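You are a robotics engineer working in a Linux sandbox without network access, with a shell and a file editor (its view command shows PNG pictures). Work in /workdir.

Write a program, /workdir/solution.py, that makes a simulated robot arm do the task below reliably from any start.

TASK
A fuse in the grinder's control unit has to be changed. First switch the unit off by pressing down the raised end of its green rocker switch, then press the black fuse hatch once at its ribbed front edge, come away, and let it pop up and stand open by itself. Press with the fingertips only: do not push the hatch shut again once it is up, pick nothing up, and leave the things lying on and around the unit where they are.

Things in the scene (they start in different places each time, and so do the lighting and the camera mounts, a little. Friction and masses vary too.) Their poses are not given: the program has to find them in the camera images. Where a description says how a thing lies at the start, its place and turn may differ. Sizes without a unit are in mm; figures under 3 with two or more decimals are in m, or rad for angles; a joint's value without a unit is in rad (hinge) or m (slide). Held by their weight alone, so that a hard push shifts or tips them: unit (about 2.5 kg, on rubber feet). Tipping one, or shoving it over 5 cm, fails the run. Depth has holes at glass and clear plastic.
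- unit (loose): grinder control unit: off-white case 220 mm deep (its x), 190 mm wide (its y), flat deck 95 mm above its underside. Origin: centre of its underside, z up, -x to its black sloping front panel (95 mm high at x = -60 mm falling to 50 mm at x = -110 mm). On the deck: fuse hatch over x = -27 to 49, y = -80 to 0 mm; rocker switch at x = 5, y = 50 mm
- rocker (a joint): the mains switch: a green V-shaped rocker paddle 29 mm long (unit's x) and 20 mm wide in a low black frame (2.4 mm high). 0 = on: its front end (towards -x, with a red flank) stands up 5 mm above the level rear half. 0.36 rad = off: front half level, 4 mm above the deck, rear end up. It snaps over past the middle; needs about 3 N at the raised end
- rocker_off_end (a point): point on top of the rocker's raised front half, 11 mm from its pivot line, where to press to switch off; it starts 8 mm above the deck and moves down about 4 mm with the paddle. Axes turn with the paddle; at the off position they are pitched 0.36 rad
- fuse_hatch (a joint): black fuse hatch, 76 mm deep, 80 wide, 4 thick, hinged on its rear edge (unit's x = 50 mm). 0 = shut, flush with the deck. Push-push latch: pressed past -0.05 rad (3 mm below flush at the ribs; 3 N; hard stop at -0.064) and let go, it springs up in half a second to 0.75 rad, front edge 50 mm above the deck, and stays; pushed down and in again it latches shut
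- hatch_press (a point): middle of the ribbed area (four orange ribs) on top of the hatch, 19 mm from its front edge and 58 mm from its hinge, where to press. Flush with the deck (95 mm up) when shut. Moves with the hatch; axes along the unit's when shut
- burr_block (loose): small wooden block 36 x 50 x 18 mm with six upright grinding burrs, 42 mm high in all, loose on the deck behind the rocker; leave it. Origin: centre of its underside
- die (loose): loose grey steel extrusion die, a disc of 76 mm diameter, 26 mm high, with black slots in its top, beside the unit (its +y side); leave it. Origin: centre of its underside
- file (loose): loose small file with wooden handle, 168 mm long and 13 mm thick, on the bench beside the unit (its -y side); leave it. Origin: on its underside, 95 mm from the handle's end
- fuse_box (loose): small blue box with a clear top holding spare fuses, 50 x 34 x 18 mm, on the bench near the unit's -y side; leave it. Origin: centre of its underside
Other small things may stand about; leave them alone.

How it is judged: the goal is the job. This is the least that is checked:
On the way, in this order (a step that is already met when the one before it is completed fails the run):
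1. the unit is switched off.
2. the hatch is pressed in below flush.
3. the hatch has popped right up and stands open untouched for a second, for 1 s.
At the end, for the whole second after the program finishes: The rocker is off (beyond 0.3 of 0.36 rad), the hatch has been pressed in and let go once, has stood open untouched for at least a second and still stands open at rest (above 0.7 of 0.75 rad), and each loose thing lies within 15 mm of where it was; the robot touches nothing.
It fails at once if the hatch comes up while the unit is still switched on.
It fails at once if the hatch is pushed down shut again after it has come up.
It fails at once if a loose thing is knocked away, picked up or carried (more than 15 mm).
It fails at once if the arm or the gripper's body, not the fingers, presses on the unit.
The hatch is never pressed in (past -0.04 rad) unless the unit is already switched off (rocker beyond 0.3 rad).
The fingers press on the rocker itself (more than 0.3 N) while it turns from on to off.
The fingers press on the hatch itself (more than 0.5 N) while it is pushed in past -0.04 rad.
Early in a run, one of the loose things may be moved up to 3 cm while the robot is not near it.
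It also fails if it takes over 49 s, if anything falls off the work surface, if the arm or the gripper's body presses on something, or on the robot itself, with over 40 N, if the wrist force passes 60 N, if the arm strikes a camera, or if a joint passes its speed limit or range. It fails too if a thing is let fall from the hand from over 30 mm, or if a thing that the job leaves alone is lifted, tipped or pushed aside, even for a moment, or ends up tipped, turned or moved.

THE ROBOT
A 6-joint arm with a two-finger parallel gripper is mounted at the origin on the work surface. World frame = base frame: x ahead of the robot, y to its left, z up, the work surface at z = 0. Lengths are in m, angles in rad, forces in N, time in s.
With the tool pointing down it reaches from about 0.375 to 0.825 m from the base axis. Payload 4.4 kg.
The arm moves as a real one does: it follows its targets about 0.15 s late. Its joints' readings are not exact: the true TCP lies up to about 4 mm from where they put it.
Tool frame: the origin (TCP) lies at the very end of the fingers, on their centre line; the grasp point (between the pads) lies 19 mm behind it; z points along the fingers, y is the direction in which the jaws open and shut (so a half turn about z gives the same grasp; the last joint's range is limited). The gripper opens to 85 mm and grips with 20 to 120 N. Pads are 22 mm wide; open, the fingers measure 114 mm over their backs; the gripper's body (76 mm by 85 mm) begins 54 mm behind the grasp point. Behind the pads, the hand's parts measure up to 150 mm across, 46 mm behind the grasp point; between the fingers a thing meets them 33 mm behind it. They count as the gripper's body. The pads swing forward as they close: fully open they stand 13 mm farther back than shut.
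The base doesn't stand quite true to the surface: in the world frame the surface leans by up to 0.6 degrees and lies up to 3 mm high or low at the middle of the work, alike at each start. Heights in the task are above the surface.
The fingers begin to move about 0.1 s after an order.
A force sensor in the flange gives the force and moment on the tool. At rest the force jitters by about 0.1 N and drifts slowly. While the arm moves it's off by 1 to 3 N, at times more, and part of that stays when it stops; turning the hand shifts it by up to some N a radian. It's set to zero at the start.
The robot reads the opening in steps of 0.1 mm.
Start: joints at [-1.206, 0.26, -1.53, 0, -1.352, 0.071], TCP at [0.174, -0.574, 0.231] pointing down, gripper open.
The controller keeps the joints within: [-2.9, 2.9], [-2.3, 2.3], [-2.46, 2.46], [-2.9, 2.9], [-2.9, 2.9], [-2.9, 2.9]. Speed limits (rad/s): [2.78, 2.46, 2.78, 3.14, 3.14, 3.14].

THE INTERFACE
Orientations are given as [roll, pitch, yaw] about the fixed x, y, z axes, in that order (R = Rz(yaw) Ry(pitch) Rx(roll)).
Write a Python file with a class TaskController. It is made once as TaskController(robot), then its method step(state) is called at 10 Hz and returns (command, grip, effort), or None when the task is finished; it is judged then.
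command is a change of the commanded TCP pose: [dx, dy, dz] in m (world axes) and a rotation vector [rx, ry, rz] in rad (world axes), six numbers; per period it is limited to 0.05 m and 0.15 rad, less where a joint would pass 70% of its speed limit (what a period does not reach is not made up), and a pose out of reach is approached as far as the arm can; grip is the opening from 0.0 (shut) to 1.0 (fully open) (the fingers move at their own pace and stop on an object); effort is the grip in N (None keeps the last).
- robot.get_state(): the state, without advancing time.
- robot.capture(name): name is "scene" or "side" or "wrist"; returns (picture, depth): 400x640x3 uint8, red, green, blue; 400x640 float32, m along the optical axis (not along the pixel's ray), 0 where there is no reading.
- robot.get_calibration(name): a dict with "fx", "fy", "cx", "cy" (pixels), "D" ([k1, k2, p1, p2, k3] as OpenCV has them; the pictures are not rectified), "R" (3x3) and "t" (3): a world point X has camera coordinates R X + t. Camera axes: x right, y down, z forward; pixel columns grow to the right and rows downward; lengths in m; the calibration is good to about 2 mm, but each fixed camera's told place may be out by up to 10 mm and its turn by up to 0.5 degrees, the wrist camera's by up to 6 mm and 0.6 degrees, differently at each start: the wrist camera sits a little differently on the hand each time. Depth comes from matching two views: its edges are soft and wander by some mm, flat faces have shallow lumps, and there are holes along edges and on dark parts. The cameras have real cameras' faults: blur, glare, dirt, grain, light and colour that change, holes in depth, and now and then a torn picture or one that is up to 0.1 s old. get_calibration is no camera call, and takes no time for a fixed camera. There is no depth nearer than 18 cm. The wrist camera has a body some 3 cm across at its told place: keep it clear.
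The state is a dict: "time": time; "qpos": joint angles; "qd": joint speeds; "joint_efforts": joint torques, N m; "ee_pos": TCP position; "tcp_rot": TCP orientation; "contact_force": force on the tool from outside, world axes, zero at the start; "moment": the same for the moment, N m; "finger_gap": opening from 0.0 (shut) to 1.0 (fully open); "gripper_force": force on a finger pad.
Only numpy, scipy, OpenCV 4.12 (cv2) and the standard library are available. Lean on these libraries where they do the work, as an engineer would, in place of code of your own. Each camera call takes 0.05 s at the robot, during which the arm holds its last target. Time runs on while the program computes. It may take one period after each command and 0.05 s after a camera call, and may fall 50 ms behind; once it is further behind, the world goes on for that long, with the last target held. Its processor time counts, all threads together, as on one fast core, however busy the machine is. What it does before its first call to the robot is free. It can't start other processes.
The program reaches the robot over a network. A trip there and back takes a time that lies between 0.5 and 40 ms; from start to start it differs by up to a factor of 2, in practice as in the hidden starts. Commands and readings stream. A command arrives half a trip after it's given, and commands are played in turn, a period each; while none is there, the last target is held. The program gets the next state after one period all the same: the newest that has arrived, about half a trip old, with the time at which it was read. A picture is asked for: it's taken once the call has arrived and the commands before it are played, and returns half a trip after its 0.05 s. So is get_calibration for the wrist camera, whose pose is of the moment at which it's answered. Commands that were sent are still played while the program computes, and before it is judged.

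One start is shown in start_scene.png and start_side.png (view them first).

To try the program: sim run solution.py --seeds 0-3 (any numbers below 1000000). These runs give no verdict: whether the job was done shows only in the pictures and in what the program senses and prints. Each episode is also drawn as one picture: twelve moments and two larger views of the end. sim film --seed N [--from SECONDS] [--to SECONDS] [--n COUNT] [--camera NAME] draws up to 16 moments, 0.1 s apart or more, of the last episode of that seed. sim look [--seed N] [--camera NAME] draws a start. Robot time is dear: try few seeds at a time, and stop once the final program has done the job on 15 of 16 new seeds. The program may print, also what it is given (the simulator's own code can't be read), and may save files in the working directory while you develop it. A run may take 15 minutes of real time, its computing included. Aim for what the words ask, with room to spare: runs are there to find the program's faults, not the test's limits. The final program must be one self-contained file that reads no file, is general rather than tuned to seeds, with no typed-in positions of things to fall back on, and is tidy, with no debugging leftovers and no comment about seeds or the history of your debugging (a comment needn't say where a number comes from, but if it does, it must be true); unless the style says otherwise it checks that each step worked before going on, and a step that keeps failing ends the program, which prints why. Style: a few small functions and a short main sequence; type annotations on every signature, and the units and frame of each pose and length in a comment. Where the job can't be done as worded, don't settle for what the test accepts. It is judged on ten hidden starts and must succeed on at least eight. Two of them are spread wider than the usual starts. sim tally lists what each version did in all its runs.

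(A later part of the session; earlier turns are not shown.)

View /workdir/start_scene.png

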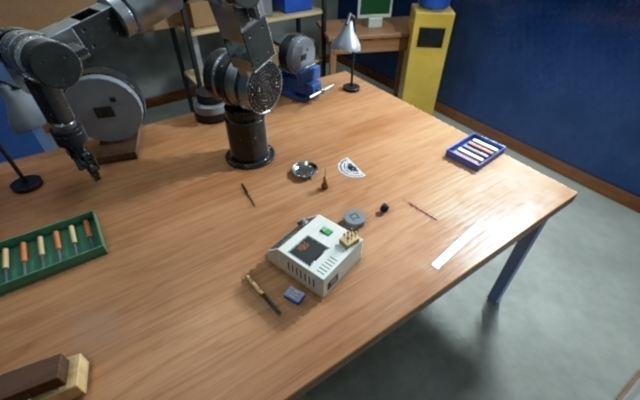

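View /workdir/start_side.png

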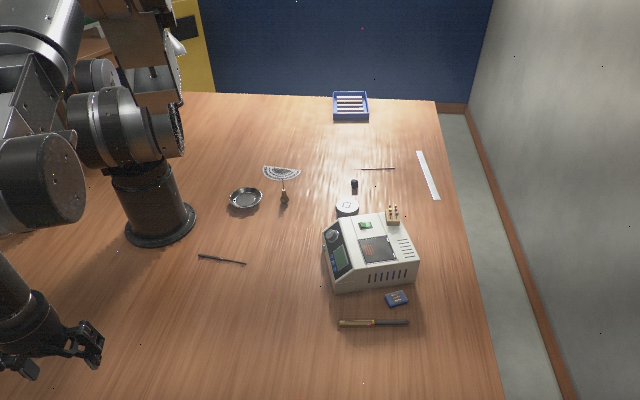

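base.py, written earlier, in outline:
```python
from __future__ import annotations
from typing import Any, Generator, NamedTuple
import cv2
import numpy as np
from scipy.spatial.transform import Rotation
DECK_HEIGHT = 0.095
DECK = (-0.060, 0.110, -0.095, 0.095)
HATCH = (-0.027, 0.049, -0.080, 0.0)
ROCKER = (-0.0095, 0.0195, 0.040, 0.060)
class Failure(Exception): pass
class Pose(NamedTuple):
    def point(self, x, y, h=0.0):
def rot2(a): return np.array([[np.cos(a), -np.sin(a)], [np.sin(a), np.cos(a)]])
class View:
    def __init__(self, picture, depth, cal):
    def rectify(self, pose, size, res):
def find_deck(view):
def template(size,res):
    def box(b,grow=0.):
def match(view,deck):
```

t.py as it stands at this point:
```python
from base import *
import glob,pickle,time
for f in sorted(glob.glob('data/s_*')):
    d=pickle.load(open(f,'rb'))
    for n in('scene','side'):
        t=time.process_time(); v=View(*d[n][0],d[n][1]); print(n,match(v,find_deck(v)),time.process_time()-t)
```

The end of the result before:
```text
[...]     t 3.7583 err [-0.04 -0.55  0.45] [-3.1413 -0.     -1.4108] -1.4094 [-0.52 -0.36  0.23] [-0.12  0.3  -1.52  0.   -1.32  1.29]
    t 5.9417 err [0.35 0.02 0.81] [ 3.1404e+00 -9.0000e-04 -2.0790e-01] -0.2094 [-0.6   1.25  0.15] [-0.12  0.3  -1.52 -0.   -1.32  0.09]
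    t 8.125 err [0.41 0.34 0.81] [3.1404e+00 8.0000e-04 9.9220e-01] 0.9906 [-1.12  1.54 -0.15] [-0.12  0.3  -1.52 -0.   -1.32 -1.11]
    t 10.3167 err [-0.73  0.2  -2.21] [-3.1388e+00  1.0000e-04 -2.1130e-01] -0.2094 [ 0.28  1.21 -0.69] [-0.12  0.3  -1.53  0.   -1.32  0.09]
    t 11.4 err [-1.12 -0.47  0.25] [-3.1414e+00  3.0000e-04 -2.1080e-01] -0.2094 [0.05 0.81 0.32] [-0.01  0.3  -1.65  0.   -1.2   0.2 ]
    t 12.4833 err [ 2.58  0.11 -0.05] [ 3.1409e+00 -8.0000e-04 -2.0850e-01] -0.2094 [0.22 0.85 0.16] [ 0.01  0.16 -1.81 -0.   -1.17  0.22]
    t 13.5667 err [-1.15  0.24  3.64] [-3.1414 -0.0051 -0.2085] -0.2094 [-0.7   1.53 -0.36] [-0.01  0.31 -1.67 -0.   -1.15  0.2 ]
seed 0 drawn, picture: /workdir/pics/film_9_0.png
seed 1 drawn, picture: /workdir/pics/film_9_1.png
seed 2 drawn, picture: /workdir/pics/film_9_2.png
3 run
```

```bash
cd /workdir; python3 -c "import matplotlib; print(matplotlib.__version__)"; cat > t.py <<'E'
from base import *
import glob,pickle,time
np.set_printoptions(suppress=True,linewidth=200)
fs=sorted(glob.glob('data/w_*'))
rows=[]
for f in fs:
    v,log=pickle.load(open(f,'rb'))
    rows.append([a[0][...,::-1] for n,a,s in v])
cv2.imwrite('a.png',np.vstack([np.hstack([r[i] for r in rows]) for i in (1,2,5,6,7)]))
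v,log=pickle.load(open(fs[-1],'rb'))
for s in log[-55:]: print(round(s['time'],2),(s['ee_pos']*1e3).round(2),s['tcp_rot'].round(4),s['contact_force'].round(2),abs(s['qd']).max().round(3))
E
python3 t.py
```

View /workdir/a.png

```text
8.38 [576.59 103.15 209.72] [3.1406 0.0009 1.3042] [-2.55  5.87  0.18] 0.018
8.47 [576.51 103.12 209.39] [3.1411 0.0012 1.3052] [-2.14  5.85 -0.28] 0.009
8.57 [576.33 103.21 208.72] [-3.141   0.0015  1.3053] [-2.18  5.62 -0.11] 0.024
8.68 [576.09 103.64 208.18] [-3.1396  0.0007  1.3051] [-2.41  5.93  0.06] 0.005
8.86 [576.07 103.63 208.09] [-3.1395  0.0008  1.3051] [-2.53  5.88 -0.08] 0.001
8.96 [576.06 103.63 208.09] [-3.1395  0.0008  1.2977] [-2.72  6.13 -0.22] 0.202
9.06 [576.07 103.63 208.09] [-3.1395  0.0009  1.2701] [-1.52  5.63 -0.32] 0.379
9.16 [576.07 103.63 208.09] [-3.1396  0.001   1.2213] [-1.88  5.85  0.59] 0.6
9.26 [576.06 103.63 208.08] [-3.1396  0.0011  1.1507] [-1.46  6.33  0.38] 0.808
9.36 [576.07 103.63 208.09] [-3.1398  0.0013  1.0608] [-1.68  5.03  0.06] 0.978
9.46 [576.06 103.63 208.09] [-3.1399  0.0015  0.9555] [-1.28  6.47 -0.87] 1.111
9.56 [576.07 103.63 208.09] [-3.1401  0.0017  0.8393] [-0.1   6.39  0.61] 1.192
9.66 [576.07 103.63 208.09] [-3.1403  0.0018  0.7172] [-0.45  4.7   0.08] 1.221
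9.76 [576.07 103.63 208.08] [-3.1405  0.002   0.5947] [0.14 5.05 0.7 ] 1.199
9.86 [576.06 103.63 208.08] [-3.1408  0.0021  0.477 ] [0.71 4.71 0.3 ] 1.123
9.96 [576.07 103.63 208.09] [-3.141   0.0022  0.3693] [ 0.11  4.69 -0.3 ] 0.999
10.06 [576.06 103.63 208.08] [-3.1412  0.0022  0.2763] [1.47 5.02 0.51] 0.83
10.16 [576.06 103.63 208.09] [-3.1414  0.0022  0.2021] [0.73 3.99 0.71] 0.626
10.26 [576.07 103.63 208.09] [-3.1415  0.0022  0.1499] [1.45 4.13 0.6 ] 0.394
10.36 [576.06 103.63 208.09] [-3.1416  0.0023  0.1209] [1.26 4.11 0.28] 0.189
10.46 [576.07 103.63 208.09] [-3.1416  0.0023  0.1094] [1.1  4.34 0.26] 0.063
10.56 [576.01 103.93 208.09] [-3.1416  0.0023  0.1061] [ 1.16  4.08 -0.24] 0.021
10.66 [575.97 104.19 208.09] [-3.1416  0.0023  0.1054] [1.12 4.44 0.28] 0.007
10.76 [576.49 104.34 208.08] [-3.1414  0.0008  0.105 ] [ 0.96  4.1  -0.13] 0.004
10.86 [576.49 104.34 208.09] [-3.1414  0.0008  0.1048] [1.43 4.13 0.09] 0.001
11.04 [576.53 104.44 208.08] [-3.1414  0.0006  0.1039] [0.38 3.06 0.18] 0.046
11.14 [579.21 109.2  207.45] [-3.1398 -0.0094  0.1005] [1.68 3.05 0.66] 0.204
11.24 [576.1  123.05 196.84] [-3.1382 -0.0167  0.0986] [1.91 5.03 1.69] 0.349
11.34 [564.39 141.66 177.6 ] [-3.1382 -0.0139  0.1019] [ 0.7   6.64 -0.07] 0.385
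11.44 [553.37 155.87 162.06] [-3.1391 -0.0085  0.1074] [ 0.15  3.71 -1.4 ] 0.21
11.54 [548.96 161.22 154.51] [-3.1401 -0.0045  0.1087] [-0.18  4.36 -0.22] 0.059
11.64 [549.2  161.63 152.14] [-3.1403 -0.0038  0.106 ] [1.17 3.77 0.02] 0.033
11.74 [549.4  161.12 151.16] [ 3.1412 -0.0032  0.1057] [1.41 3.91 0.08] 0.008
11.84 [549.46 161.12 151.06] [ 3.1411 -0.0033  0.1055] [0.89 3.72 0.14] 0.002
11.94 [549.48 161.13 151.07] [ 3.1412 -0.0033  0.1054] [ 0.89  3.99 -0.05] 0.002
12.12 [549.24 161.03 150.85] [ 3.1411 -0.0029  0.1054] [2.05 4.18 0.04] 0.029
12.22 [544.99 159.42 147.29] [3.1398 0.002  0.1028] [1.87 5.37 1.59] 0.225
12.32 [531.07 155.46 142.56] [3.1375 0.0104 0.0985] [ 3.25  3.39 -0.98] 0.506
12.43 [510.58 152.17 141.22] [3.1363 0.0143 0.0978] [0.71 3.41 0.49] 0.567
12.53 [494.83 150.44 144.57] [3.1376 0.0094 0.0994] [-0.36  3.93  0.47] 0.395
12.62 [490.5  151.07 149.9 ] [ 3.1405 -0.0008  0.101 ] [0.48 4.11 0.39] 0.121
12.72 [490.75 152.11 150.8 ] [ 3.1412 -0.0032  0.1019] [0.84 3.83 0.66] 0.037
12.82 [489.65 152.09 148.04] [3.1397 0.002  0.1024] [1.04 4.38 0.32] 0.06
12.93 [488.69 152.03 145.63] [3.1384 0.0065 0.1029] [1.7  4.03 0.31] 0.028
13.03 [488.44 152.2  145.14] [3.1381 0.0074 0.1034] [1.04 4.26 0.43] 0.003
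13.2 [488.44 152.46 145.2 ] [3.1382 0.0073 0.1039] [0.68 3.69 0.1 ] 0.013
13.3 [493.35 154.47 147.04] [ 3.1404 -0.0002  0.1039] [0.46 4.75 0.45] 0.185
13.4 [508.09 159.13 147.83] [-3.1396 -0.0117  0.1089] [0.04 3.59 0.39] 0.439
13.5 [528.57 162.88 142.4 ] [-3.1385 -0.016   0.1099] [0.36 4.48 0.81] 0.607
13.6 [543.47 164.43 131.47] [-3.1406 -0.0085  0.1089] [ 1.79  3.52 -0.22] 0.455
13.7 [547.45 163.54 122.28] [3.1396 0.0026 0.1085] [ 1.41  4.13 -1.8 ] 0.127
13.8 [547.84 162.43 121.98] [3.1396 0.0029 0.1078] [ 1.32  3.66 -0.88] 0.066
13.9 [549.82 162.46 126.9 ] [-3.1415 -0.0054  0.1073] [ 1.26  4.24 -0.05] 0.092
14.0 [551.28 162.81 130.94] [-3.1389 -0.0121  0.1065] [1.23 3.98 0.32] 0.044
14.1 [551.5  162.91 131.68] [-3.1377 -0.0132  0.1056] [ 0.56  4.45 -0.04] 0.003
Traceback (most recent call last):
  File "<string>", line 1, in <module>
    import matplotlib; print(matplotlib.__version__)
    ^^^^^^^^^^^^^^^^^
ModuleNotFoundError: No module named 'matplotlib'
```

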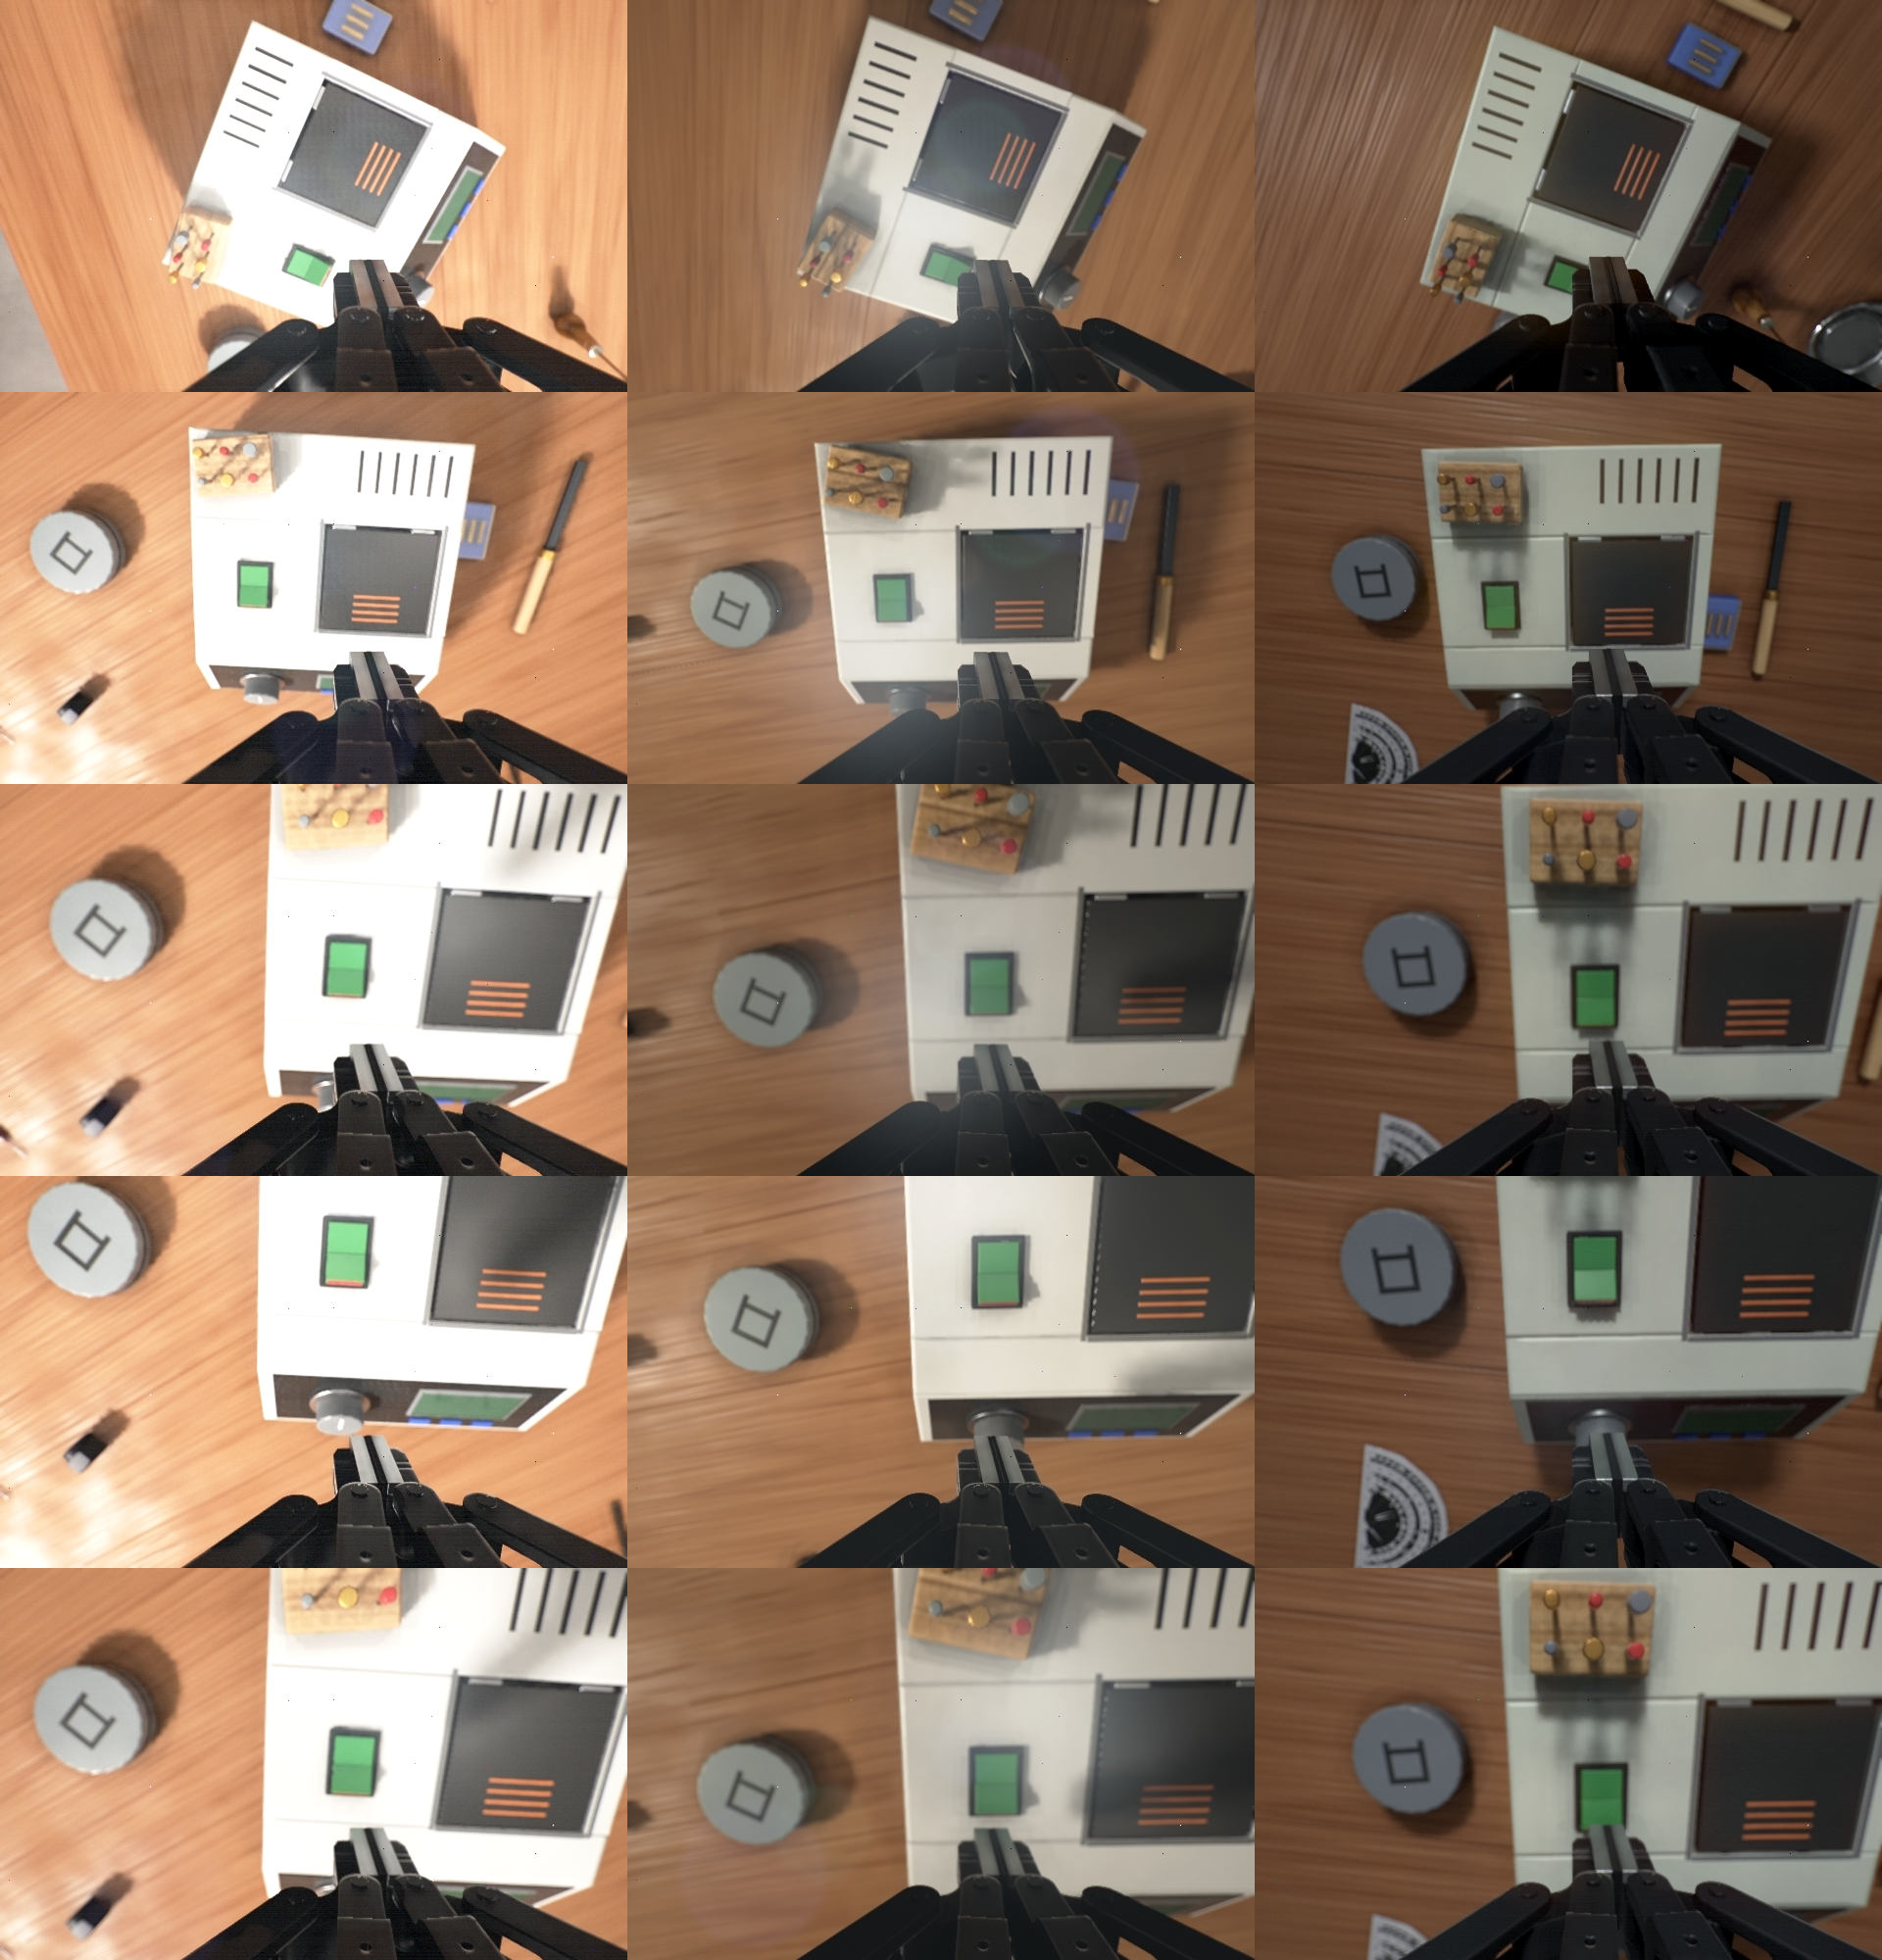

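```bash
cd /workdir; cat > t.py <<'E'
from base import *
import glob,pickle,time
np.set_printoptions(suppress=True,linewidth=200)
fs=sorted(glob.glob('data/w_*'))
rows=[];rows2=[]
for f in fs:
    v,log=pickle.load(open(f,'rb'))
    V=View(*v[0][1]); _,u=match(V,find_deck(V)); r=[];r2=[]
    for n,a,s in v[1:8]:
        V=View(*a); q=(V.cloud[...,:2]-u.xy)@rot2(u.yaw)
        m=(V.depth>0)&(abs(V.cloud[...,2]-.095)<.025)&(q[...,0]>-.045)&(q[...,0]<.04)&(abs(q[...,1])<.08)
        z=np.median(V.cloud[...,2][m]); p=u._replace(z=z)
        im=V.rectify(p,240,.001)
        T,M=template(240,.001)
        W=np.eye(2,3,dtype='f4')
        t=time.process_time()
        for k in (15,5):
            Mi=cv2.warpAffine((M>.5).astype('u1'),W,(240,240),flags=cv2.INTER_NEAREST)
            cc,W=cv2.findTransformECC(T,im[...,0].astype('f4'),W,cv2.MOTION_EUCLIDEAN,(3,40,1e-4),Mi,k)
        c=(W@[119.5,119.5,1]-119.5)*.001
        p=Pose(p.point(*c)[:2],z,p.yaw+np.arctan2(W[1,0],W[0,0]))
        print(round(cc,3),(p.point(0,0)*1e3).round(1),round(np.degrees(p.yaw),2),s['tcp_rot'][2].round(2),round(time.process_time()-t,2))
        im=V.rectify(p,400,.0005).copy()
        for b in (HATCH,ROCKER): cv2.rectangle(im,(int(b[0]*2000+200),int(b[2]*2000+200)),(int(b[1]*2000+200),int(b[3]*2000+200)),(255,0,0),1)
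        r.append(im[::-1,80:330,::-1])
        V.picture=cv2.resize(np.where(V.depth>0,V.cloud[...,2],0).astype('f4'),(640,400),interpolation=cv2.INTER_NEAREST)
        h=V.rectify(p,400,.0005)-z
        r2.append(cv2.applyColorMap(np.clip((h+.003)/.012*255,0,255).astype('u1'),cv2.COLORMAP_JET)[::-1,80:330])
    print()
    rows.append(np.hstack(r));rows2.append(np.hstack(r2))
cv2.imwrite('a.png',np.vstack(rows));cv2.imwrite('b.png',np.vstack(rows2))
E
python3 t.py
```

View /workdir/a.png

View /workdir/b.png

```text
0.592 [609.2 -53.3  98.1] -44.43 -1.72 0.71
0.897 [595.3 -49.3  97.9] -33.11 -0.52 0.1
0.81 [596.8 -55.2  97.9] -33.83 0.68 0.13
0.895 [595.3 -49.3  97.9] -33.13 -0.53 0.08
0.889 [595.6 -50.1  98.1] -33.63 -0.52 0.11
0.629 [592.1 -47.4  97. ] -37.55 -0.53 0.77
0.821 [596.4 -49.8  97.4] -33.67 -0.52 0.18

0.686 [ 590.9 -103.2   95.6] -13.01 -1.41 0.26
0.862 [ 585.5 -107.1   95.2] -10.5 -0.21 0.12
0.845 [ 588.8 -111.1   94.8] -11.21 0.99 0.14
0.862 [ 585.5 -107.2   95.2] -10.72 -0.21 0.12
0.829 [ 584.8 -106.6   95.1] -10.7 -0.21 0.19
0.638 [ 580.3 -104.1   94.7] -12.84 -0.21 0.19
0.647 [ 586.3 -104.1   96.1] -13.64 -0.21 0.34

0.539 [571.2 118.1  95.9] -2.3 -1.1 0.85
0.829 [556.3 117.   95.8] 7.03 0.11 0.23
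0.834 [554.  110.5  95.6] 6.62 1.31 0.24
0.826 [556.2 117.   95.8] 7.02 0.1 0.29
0.825 [557.  116.9  95.7] 5.84 0.11 0.21
0.697 [550.9 116.6  95.2] 8.81 0.1 0.48
0.682 [561.5 119.3  95.6] 0.71 0.11 0.57
```

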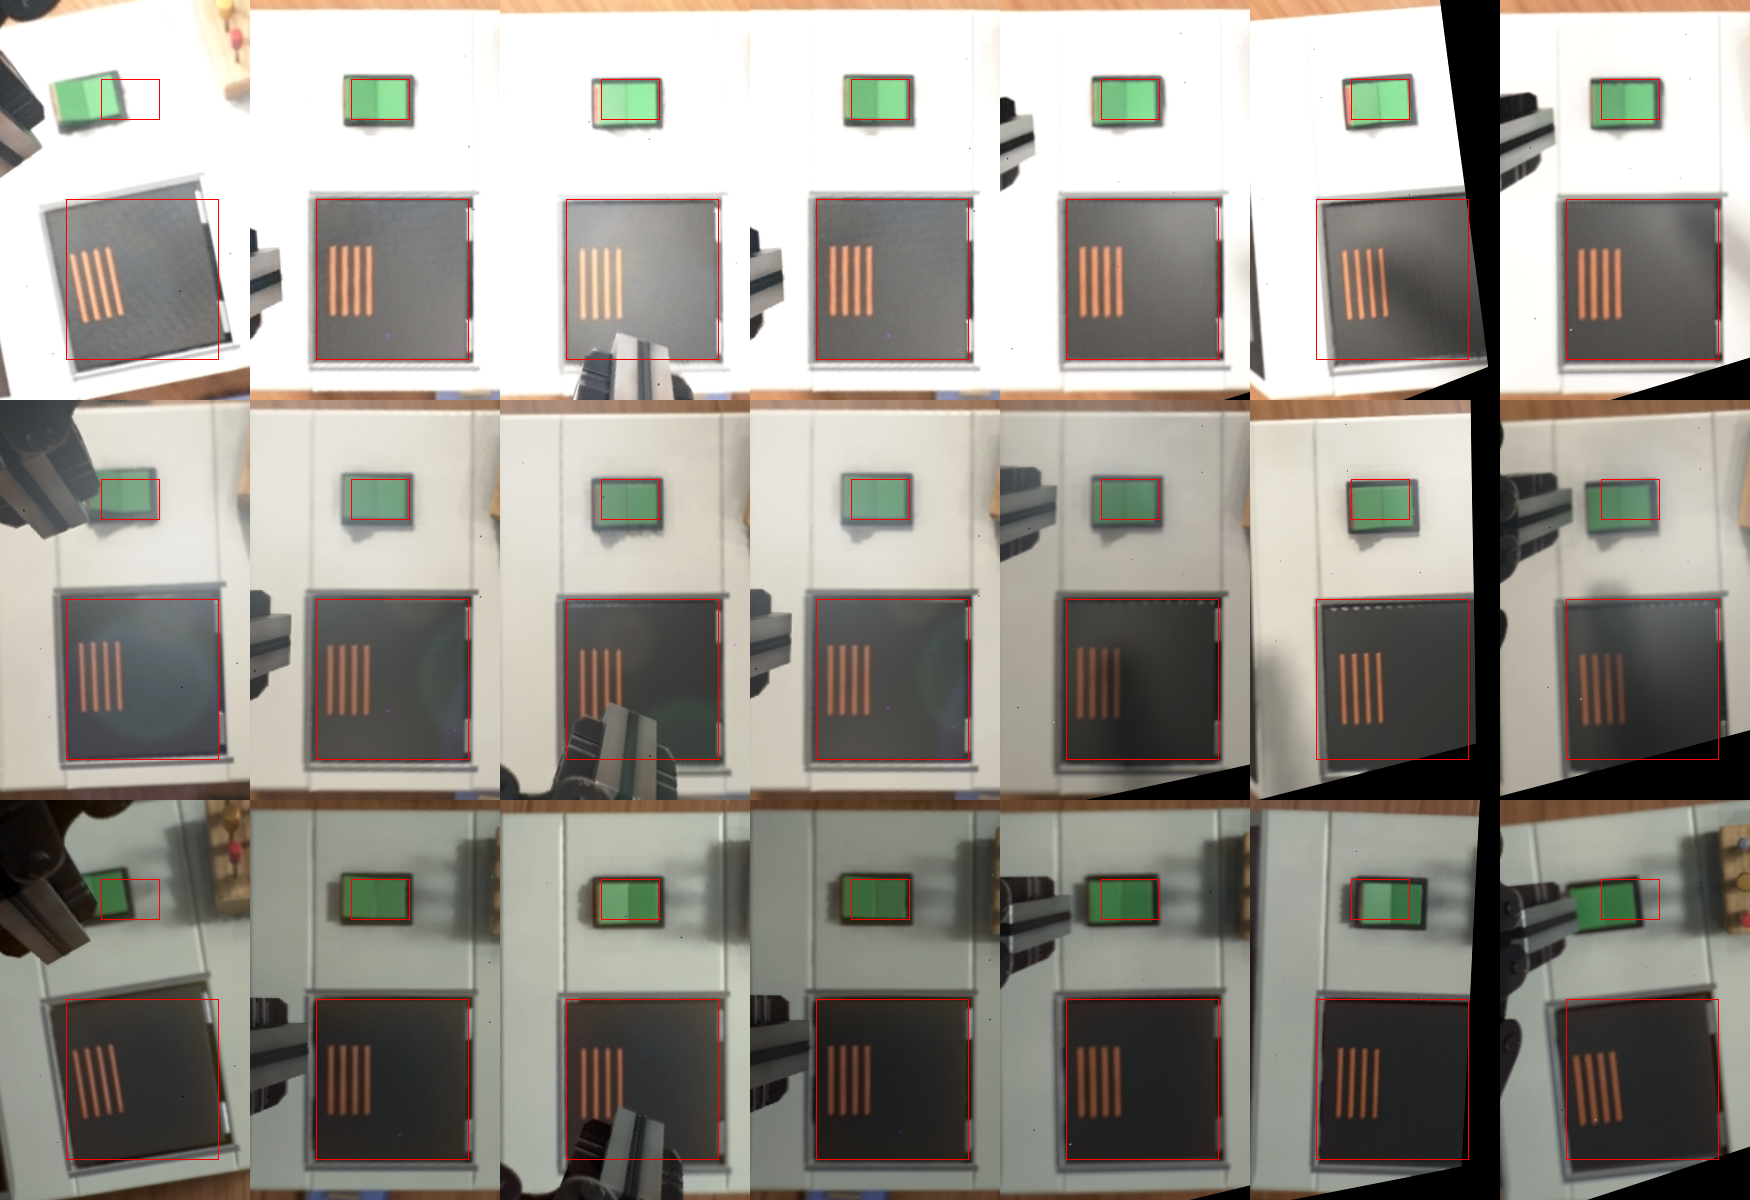

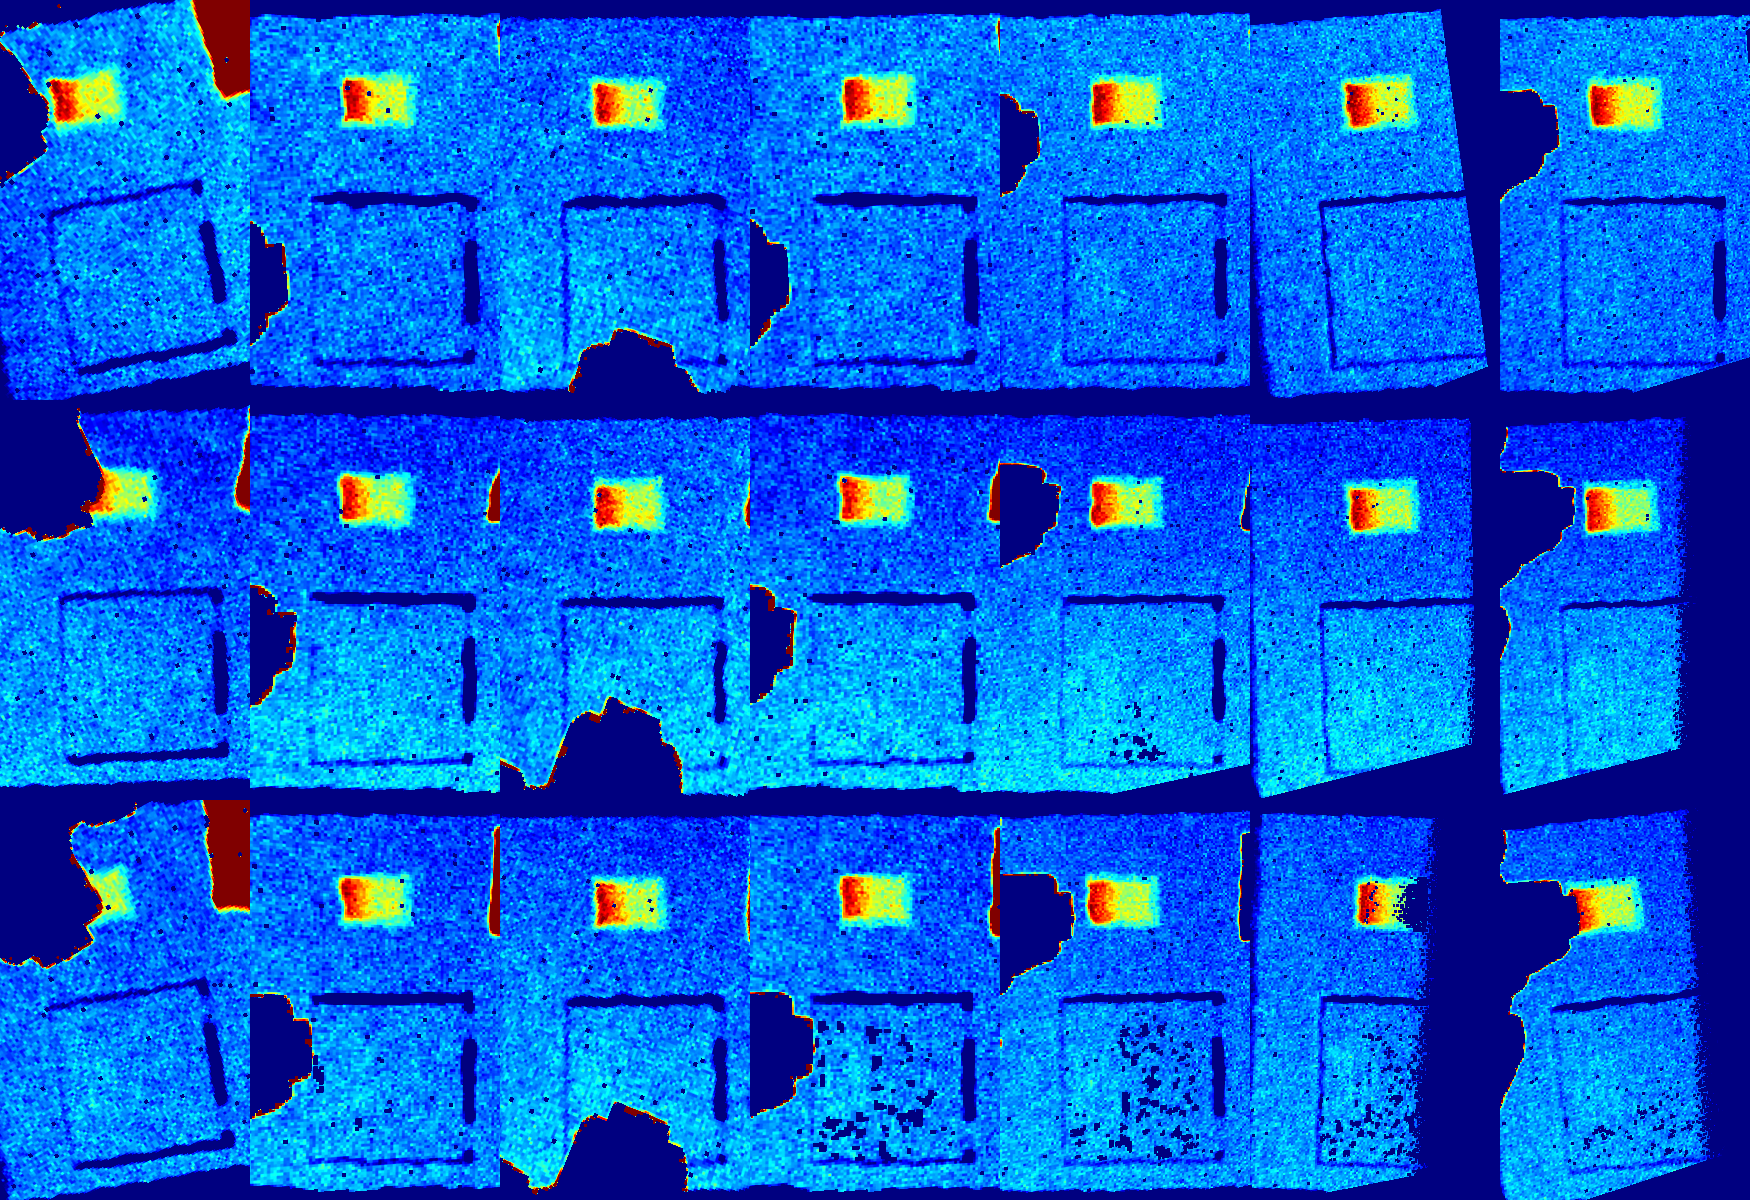

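```bash
cd /workdir; cat > solution.py <<'E'
"""Switch the grinder's control unit off, then press its fuse hatch so that it pops up.

The fixed cameras find the unit roughly. The wrist camera then measures it with the hand
turned three ways, which also reveals that camera's mounting error. Both presses are made
with the shut fingertips, stop on force, and are checked in the wrist camera's depth.

Lengths are in m, angles in rad, forces in N, times in s. Frames:
  world: the robot's base frame, z up.
  deck:  the unit's x (front to rear) and y axes, with heights measured from its deck.
"""
from __future__ import annotations

from typing import Any, Generator, NamedTuple

import cv2
import numpy as np
from scipy.spatial.transform import Rotation

Box = tuple[float, float, float, float]  # x from, x to, y from, y to; m, deck frame
Steps = Generator[np.ndarray, None, Any]  # yields one TCP pose change (world) a period

# The unit (m, deck frame).
DECK_HEIGHT = 0.095  # above the bench
CLEAR_DECK: Box = (-0.050, 0.040, -0.088, 0.088)  # the part in front of the burr block
HATCH: Box = (-0.027, 0.049, -0.080, 0.0)
RIBS: list[Box] = [(x - 0.0012, x + 0.0012, -0.057, -0.023) for x in (-0.017, -0.011, -0.005, 0.001)]
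ROCKER: Box = (-0.0095, 0.0195, 0.040, 0.060)
ROCKER_FRONT: Box = (-0.007, 0.000, 0.044, 0.056)
ROCKER_REAR: Box = (0.010, 0.017, 0.044, 0.056)
HINGE_X = 0.050

# Places for the TCP (m, deck frame). The fingertips reach 11 mm to either side along x,
# so on the rocker they cover the raised end and stay clear of the half that has to rise.
ROCKER_PRESS = (-0.012, 0.050)
HATCH_PRESS = (-0.010, -0.040)
LOOK_AT = (0.010, -0.010)
LOOK_HEIGHT = 0.125
LOOK_SETBACK = 0.040  # along the tool's -x, so that the fingers hide nothing of interest
LOOK_TURN = 1.2  # rad, the hand's turn to either side

PERIOD = 0.1  # s
GRIP_EFFORT = 40.0  # N
PRESS_SPEED = 0.005  # m/s
PRESS_FORCE = 8.0  # N; rocker and hatch both give way at about 3 N
TRIES = 3


class Failure(Exception):
    """A step that did not work; the message says why."""


def turn(yaw: float) -> np.ndarray:
    """2x2 rotation by yaw (rad)."""
    return np.array([[np.cos(yaw), -np.sin(yaw)], [np.sin(yaw), np.cos(yaw)]])


class Deck(NamedTuple):
    """Pose of the deck frame in the world."""

    xy: np.ndarray  # m
    z: float  # m
    yaw: float  # rad

    def point(self, x: float, y: float, height: float = 0.0) -> np.ndarray:
        """World position (m) of a point given in the deck frame (m)."""
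        return np.append(self.xy + turn(self.yaw) @ [x, y], self.z + height)


class View:
    """One capture of a camera, with its depth as world points (m)."""

    def __init__(self, robot: Any, name: str) -> None:
        picture, depth = robot.capture(name)
        cal = robot.get_calibration(name)
        self.red = picture[..., 0].astype(np.float32)  # hatch and rocker are both dark in red
        self.K = np.array([[cal["fx"], 0, cal["cx"]], [0, cal["fy"], cal["cy"]], [0, 0, 1]])
        self.D, self.R, self.t = (np.asarray(cal[key], float) for key in ("D", "R", "t"))
        rows, cols = np.mgrid[:depth.shape[0]:2, :depth.shape[1]:2]
        pixels = np.dstack([cols, rows]).reshape(-1, 1, 2).astype(float)
        rays = cv2.undistortPoints(pixels, self.K, self.D).reshape(*rows.shape, 2)
        ranges = np.where(depth > 0, depth, np.nan)[::2, ::2, None]
        self.points = (np.dstack([rays, np.ones(rows.shape)]) * ranges - self.t) @ self.R

    def plan(self, deck: Deck, size: int, pitch: float) -> np.ndarray:
        """The picture as a plan of the deck: size x size pixels of pitch m about its origin."""
        corner = -(size - 1) / 2 * pitch
        axes = np.vstack([turn(deck.yaw) * pitch, [0, 0]])
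        to_camera = np.column_stack([self.R @ axes, self.R @ deck.point(corner, corner) + self.t])
        maps = cv2.initUndistortRectifyMap(
            self.K, self.D, np.linalg.inv(to_camera), np.eye(3), (size, size), cv2.CV_32FC1)
        return cv2.remap(self.red, *maps, cv2.INTER_LINEAR)

    def points_over(self, deck: Deck, box: Box) -> np.ndarray:
        """The depth points above or below a box, n x 3 in the deck frame (m)."""
        x, y = ((self.points[..., :2].reshape(-1, 2) - deck.xy) @ turn(deck.yaw)).T
        inside = (x > box[0]) & (x < box[1]) & (y > box[2]) & (y < box[3])
        return np.column_stack([x, y, self.points[..., 2].ravel() - deck.z])[inside]

    def height(self, deck: Deck, box: Box) -> float:
        """Median height (m, deck frame) over a box; NaN if there is too little depth."""
        heights = self.points_over(deck, box)[:, 2]
        return float(np.median(heights)) if len(heights) >= 6 else np.nan


def drawing(size: int, pitch: float) -> tuple[np.ndarray, np.ndarray]:
    """The expected plan of the deck (pixels of pitch m) and a mask of the part to compare."""
    axis = (np.arange(size) - (size - 1) / 2) * pitch

    def fill(box: Box, margin: float = 0.0) -> np.ndarray:
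        x, y = (np.clip((np.minimum(axis - low, high - axis) + margin) / pitch + 0.5, 0, 1)
                for low, high in (box[:2], box[2:]))
        return np.outer(y, x).astype(np.float32)

    plan = 1 - 0.4 * (fill(HATCH, 0.003) + fill(HATCH)) + 0.6 * sum(fill(rib) for rib in RIBS)
    plan += 0.2 * fill(ROCKER) - 0.8 * fill(ROCKER, 0.0025)
    mask = fill(HATCH, 0.011) + fill(ROCKER, 0.014) + fill((-0.045, 0.020, -0.085, 0.085))
    return plan, (mask > 0.5).astype(np.uint8)


def plateaus(view: View) -> list[Deck]:
    """Centres (world, yaw unknown) of the flat tops of the deck's height and size."""
    radius = np.linalg.norm(view.points[..., :2], axis=-1)
    level = (abs(view.points[..., 2] - DECK_HEIGHT) < 0.022) & (radius > 0.2) & (radius < 1.0)
    _, labels, stats, _ = cv2.connectedComponentsWithStats(level.astype(np.uint8))
    found = []
    for label in np.flatnonzero(stats[1:, cv2.CC_STAT_AREA] > 100) + 1:
        points = view.points[labels == label]
        centre, sides, _ = cv2.minAreaRect(points[:, :2].astype(np.float32))
        if min(sides) > 0.13 and max(sides) < 0.30:
            found.append(Deck(np.array(centre), float(np.median(points[:, 2])), 0.0))
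    return found


def search(view: View, guesses: list[Deck]) -> Deck | None:
    """Slide the drawing up to 5 cm about each guess; the best match, if it is a good one."""
    pitch, size, slack = 0.004, 48, 13  # m, pixels, pixels
    plan, mask = drawing(size, pitch)
    best, best_score = None, 0.6
    for guess in guesses:
        seen = view.plan(guess, size + 2 * slack, pitch)
        scores = cv2.matchTemplate(seen, plan, cv2.TM_CCOEFF_NORMED, mask=mask)
        _, score, _, place = cv2.minMaxLoc(np.nan_to_num(scores, posinf=0.0))
        if score > best_score:
            shift = (np.array(place) - slack) * pitch
            best, best_score = guess._replace(xy=guess.point(*shift)[:2]), score
    return best


def refine(view: View, guess: Deck) -> Deck | None:
    """The deck's pose in a wrist view, by aligning the drawing; None if it does not fit."""
    guess = guess._replace(z=guess.z + view.height(guess, CLEAR_DECK))
    if np.isnan(guess.z):
        return None
    deck = search(view, [guess._replace(yaw=guess.yaw + d) for d in (-0.1, 0.0, 0.1)])
    if deck is None:
        return None
    pitch, size = 0.001, 200  # m, pixels
    plan, mask = drawing(size, pitch)
    middle = (size - 1) / 2
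    for blur in (13, 5):
        try:
            score, warp = cv2.findTransformECC(
                plan, view.plan(deck, size, pitch), np.eye(2, 3, dtype=np.float32), cv2.MOTION_EUCLIDEAN,
                (cv2.TERM_CRITERIA_COUNT | cv2.TERM_CRITERIA_EPS, 20, 1e-4), mask, blur)
        except cv2.error:
            return None
        shift = (warp @ [middle, middle, 1] - middle) * pitch
        deck = Deck(deck.point(*shift)[:2], deck.z, deck.yaw + float(np.arctan2(warp[1, 0], warp[0, 0])))
    print("ecc", score, deck)
    return deck if score > 0.75 else None


def rocker_tilt(view: View, deck: Deck) -> float:
    """Height of the rocker's rear end over its front end (m): about -3 mm on, +3 mm off."""
    return view.height(deck, ROCKER_REAR) - view.height(deck, ROCKER_FRONT)


def hatch_angle(view: View, deck: Deck) -> float:
    """The hatch's angle (rad) from the depth points on it; NaN if there are too few."""
    x, _, height = view.points_over(deck, (0.0, 0.025, -0.070, -0.010)).T
    return float(np.median(np.arctan2(height, HINGE_X - x))) if len(x) >= 20 else np.nan


class Arm:
    """Motions of the hand, pointing down. Positions are the TCP's (m, world)."""

    def __init__(self, state: dict) -> None:
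        self.state = state
        self.position = np.array(state["ee_pos"], float)  # as commanded
        self.rotation = Rotation.from_euler("xyz", state["tcp_rot"])  # as commanded
        self.yaw = float(state["tcp_rot"][2])  # as commanded, not wrapped

    def shift(self, change: np.ndarray) -> np.ndarray:
        """Note a pose change (m and rad, world) as commanded, and return it."""
        self.position = self.position + change[:3]
        self.rotation = Rotation.from_rotvec(change[3:]) * self.rotation
        return change

    def wait(self, seconds: float) -> Steps:
        for _ in range(round(seconds / PERIOD)):
            yield np.zeros(6)

    def move(self, goal: np.ndarray, yaw: float | None = None, seconds: float = 1.0) -> Steps:
        """Go straight to goal and yaw (rad, world), taking at least the given time."""
        yaw = self.yaw if yaw is None else yaw
        lean = Rotation.from_euler("xyz", [np.pi, 0, self.yaw]) * self.rotation.inv()
        change = np.concatenate([goal - self.position, lean.as_rotvec() + [0, 0, yaw - self.yaw]])
        seconds = max(seconds, 3.8 * np.sqrt(np.linalg.norm(change[:3])), abs(change[5]) / 0.75)
        self.yaw = yaw
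        s = np.linspace(0, 1, int(np.ceil(seconds / PERIOD)) + 1)
        for share in np.diff(s**3 * (10 - 15 * s + 6 * s**2)):
            yield self.shift(change * share)

    def settle(self) -> Steps:
        """Wait until the arm stands still at its target, for 1.5 s at most."""
        yield from self.wait(0.3)
        for _ in range(12):
            error = np.linalg.norm(self.state["ee_pos"] - self.position)
            if error < 0.0012 and np.abs(self.state["qd"]).max() < 0.01:
                return
            yield from self.wait(PERIOD)

    def press(self, lowest: float, force: float) -> Steps:
        """Creep down until pushed back with force (N) or at lowest (m, world z); True on force."""
        resting = []
        for _ in range(3):
            resting.append(self.state["contact_force"][2])
            yield from self.wait(PERIOD)
        while self.state["contact_force"][2] - np.mean(resting) < force:
            if self.position[2] < lowest:
                return False
            yield self.shift(np.array([0, 0, -PRESS_SPEED * PERIOD, 0, 0, 0]))
        return True


class TaskController:
    def __init__(self, robot: Any) -> None:
        self.robot = robot
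        self.arm = Arm(robot.get_state())
        self.steps = self.run()

    def step(self, state: dict) -> tuple[np.ndarray, float, float] | None:
        self.arm.state = state
        try:
            return next(self.steps), 0.0, GRIP_EFFORT
        except StopIteration:
            return None
        except Failure as failure:
            print(f"Stopped: {failure}")
            return None

    def run(self) -> Steps:
        deck = self.find_unit()
        bearing = np.arctan2(deck.xy[1], deck.xy[0])
        yaw = bearing + (deck.yaw - bearing + np.pi / 2) % np.pi - np.pi / 2
        seen = []
        for a in (yaw - LOOK_TURN, yaw + LOOK_TURN, yaw):
            yield from self.arm.move(deck.point(*LOOK_AT, LOOK_HEIGHT) - [*turn(a) @ [LOOK_SETBACK, 0], 0], a)
            yield from self.arm.settle()
            view = View(self.robot, "wrist")
            deck = refine(view, deck)
            seen.append((a, deck))
        A = np.vstack([np.hstack([np.eye(2), turn(a)]) for a, _ in seen])
        b = np.concatenate([d.point(*LOOK_AT)[:2] for _, d in seen])
        fit = np.linalg.lstsq(A, b, rcond=None)[0]
        print("offset", fit[2:], "res", A @ fit - b, rocker_tilt(view, deck), hatch_angle(view, deck))
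        true = deck._replace(xy=deck.xy - turn(yaw) @ fit[2:])
        self.true = true
        for place, top in ((ROCKER_PRESS, 0.009), (HATCH_PRESS, 0.0)):
            yield from self.arm.move(true.point(*place, top + 0.012))
            yield from self.arm.settle()
            View(self.robot, "wrist")
            ok = yield from self.arm.press(true.z - 0.02, PRESS_FORCE)
            print(ok, self.arm.state["ee_pos"] - true.point(*place), self.arm.position - true.point(*place))
            yield from self.arm.move(true.point(-0.03, place[1], 0.09))
            yield from self.arm.settle()
            view = View(self.robot, "wrist")
            print(rocker_tilt(view, deck), hatch_angle(view, deck))
            if place is ROCKER_PRESS and not rocker_tilt(view, deck) > .001:
                return
        yield from self.arm.wait(1.5)

    def find_unit(self) -> Deck:
        """The deck's rough pose (world), from the fixed cameras."""
        for name in ("scene", "side") * TRIES:
            view = View(self.robot, name)
            yaws = np.linspace(-np.pi, np.pi, 48, endpoint=False)
            deck = search(view, [top._replace(yaw=yaw) for top in plateaus(view) for yaw in yaws])
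            if deck is not None:
                return deck
        raise Failure("the fixed cameras do not show the unit")
E
cat > mkdev.sh <<'E'
cat solution.py - > dev.py <<'F'

import pickle,time
class Rec:
    def __init__(s,r): s.r=r; s.v=[]; s.t=0
    def get_state(s): return s.r.get_state()
    def capture(s,n): s.c=s.r.capture(n); return s.c
    def get_calibration(s,n):
        c=s.r.get_calibration(n); s.v.append((n,(*s.c,c),s.t)); return c
Base=TaskController
class TaskController(Base):
    def __init__(s,r): s.rec=Rec(r); s.log=[]; super().__init__(s.rec)
    def step(s,st):
        s.rec.t=st['time']; c=super().step(st); s.log.append((st,s.arm.position.copy()))
        if c is None:
            f=f'/workdir/data/d_{time.time():.3f}.pkl'; print(f); pickle.dump((s.rec.v,s.log),open(f,'wb'))
        return c
F
E
sh mkdev.sh; sim run dev.py --seeds 0-1
```

```text
seed 0: ran (28.94 s, 0.75 s of it while the program computed)
  peaks (forces smoothed over 0.04 s; joint_speed as a share of its limit): {'wrist_N': 14.97, 'joint_speed': 0.46}
  printed:
    ecc 0.9766990860959449 Deck(xy=array([ 0.60003421, -0.046868  ]), z=0.09778980367210403, yaw=np.float64(-0.5865977640311089))
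    ecc 0.9588963673908768 Deck(xy=array([ 0.5957854, -0.055411 ]), z=0.09756456342071837, yaw=np.float64(-0.5874491141108651))
    ecc 0.9585044949759265 Deck(xy=array([ 0.5949706 , -0.04935515]), z=0.09761232131291733, yaw=np.float64(-0.5849329306907807))
    offset [-0.00514574 -0.00025033] res [ 6.93601878e-05  9.34171976e-05 -6.19352775e-05  9.84968520e-05
     -7.42491029e-06 -1.91914050e-04] -0.0034096031437039626 -0.0017797511124240755
    True [ 0.0001794  -0.00072475  0.00170302] [ 0.00000000e+00 -2.60208521e-18 -1.38777878e-17]
    0.003346723877900054 -0.007266114403292913
    True [ 0.00014336 -0.00075315 -0.00587739] [ 3.33066907e-16  0.00000000e+00 -7.50000000e-03]
    0.0033875740576316815 0.7749803303924008
    /workdir/data/d_1799216793.665.pkl
seed 1: ran (29.38 s, 0.74 s of it while the program computed)
  peaks (forces smoothed over 0.04 s; joint_speed as a share of its limit): {'wrist_N': 15.37, 'joint_speed': 0.45}
  printed:
    ecc 0.8873211985692558 Deck(xy=array([0.5621203, 0.1180568]), z=0.09553442282120711, yaw=np.float64(0.11134481042509048))
    ecc 0.9415279376910958 Deck(xy=array([0.55363016, 0.1088948 ]), z=0.09539129109331031, yaw=np.float64(0.12387485170156776))
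    ecc 0.9457685015394849 Deck(xy=array([0.55467453, 0.11640068]), z=0.0953804170209277, yaw=np.float64(0.12416558802479027))
    offset [-0.00422048  0.00511814] res [ 9.44772780e-06  4.89976980e-05 -4.22443123e-05  2.65603474e-05
      3.27965845e-05 -7.55580455e-05] -0.003967645504451389 0.0031516457156284317
    True [ 0.00030302 -0.00069891  0.0025942 ] [ 0.00000000e+00 -2.77555756e-17  1.00000000e-03]
    0.0034084597091968913 0.022608879381160563
    True [ 0.00047637 -0.0007214  -0.00470151] [ 2.22044605e-16 -4.16333634e-17 -6.50000000e-03]
    0.0030392596963894278 0.7747439709081971
    /workdir/data/d_1799216793.681.pkl
seed 0 drawn, picture: /workdir/pics/film_11_0.png
seed 1 drawn, picture: /workdir/pics/film_11_1.png
2 run
```

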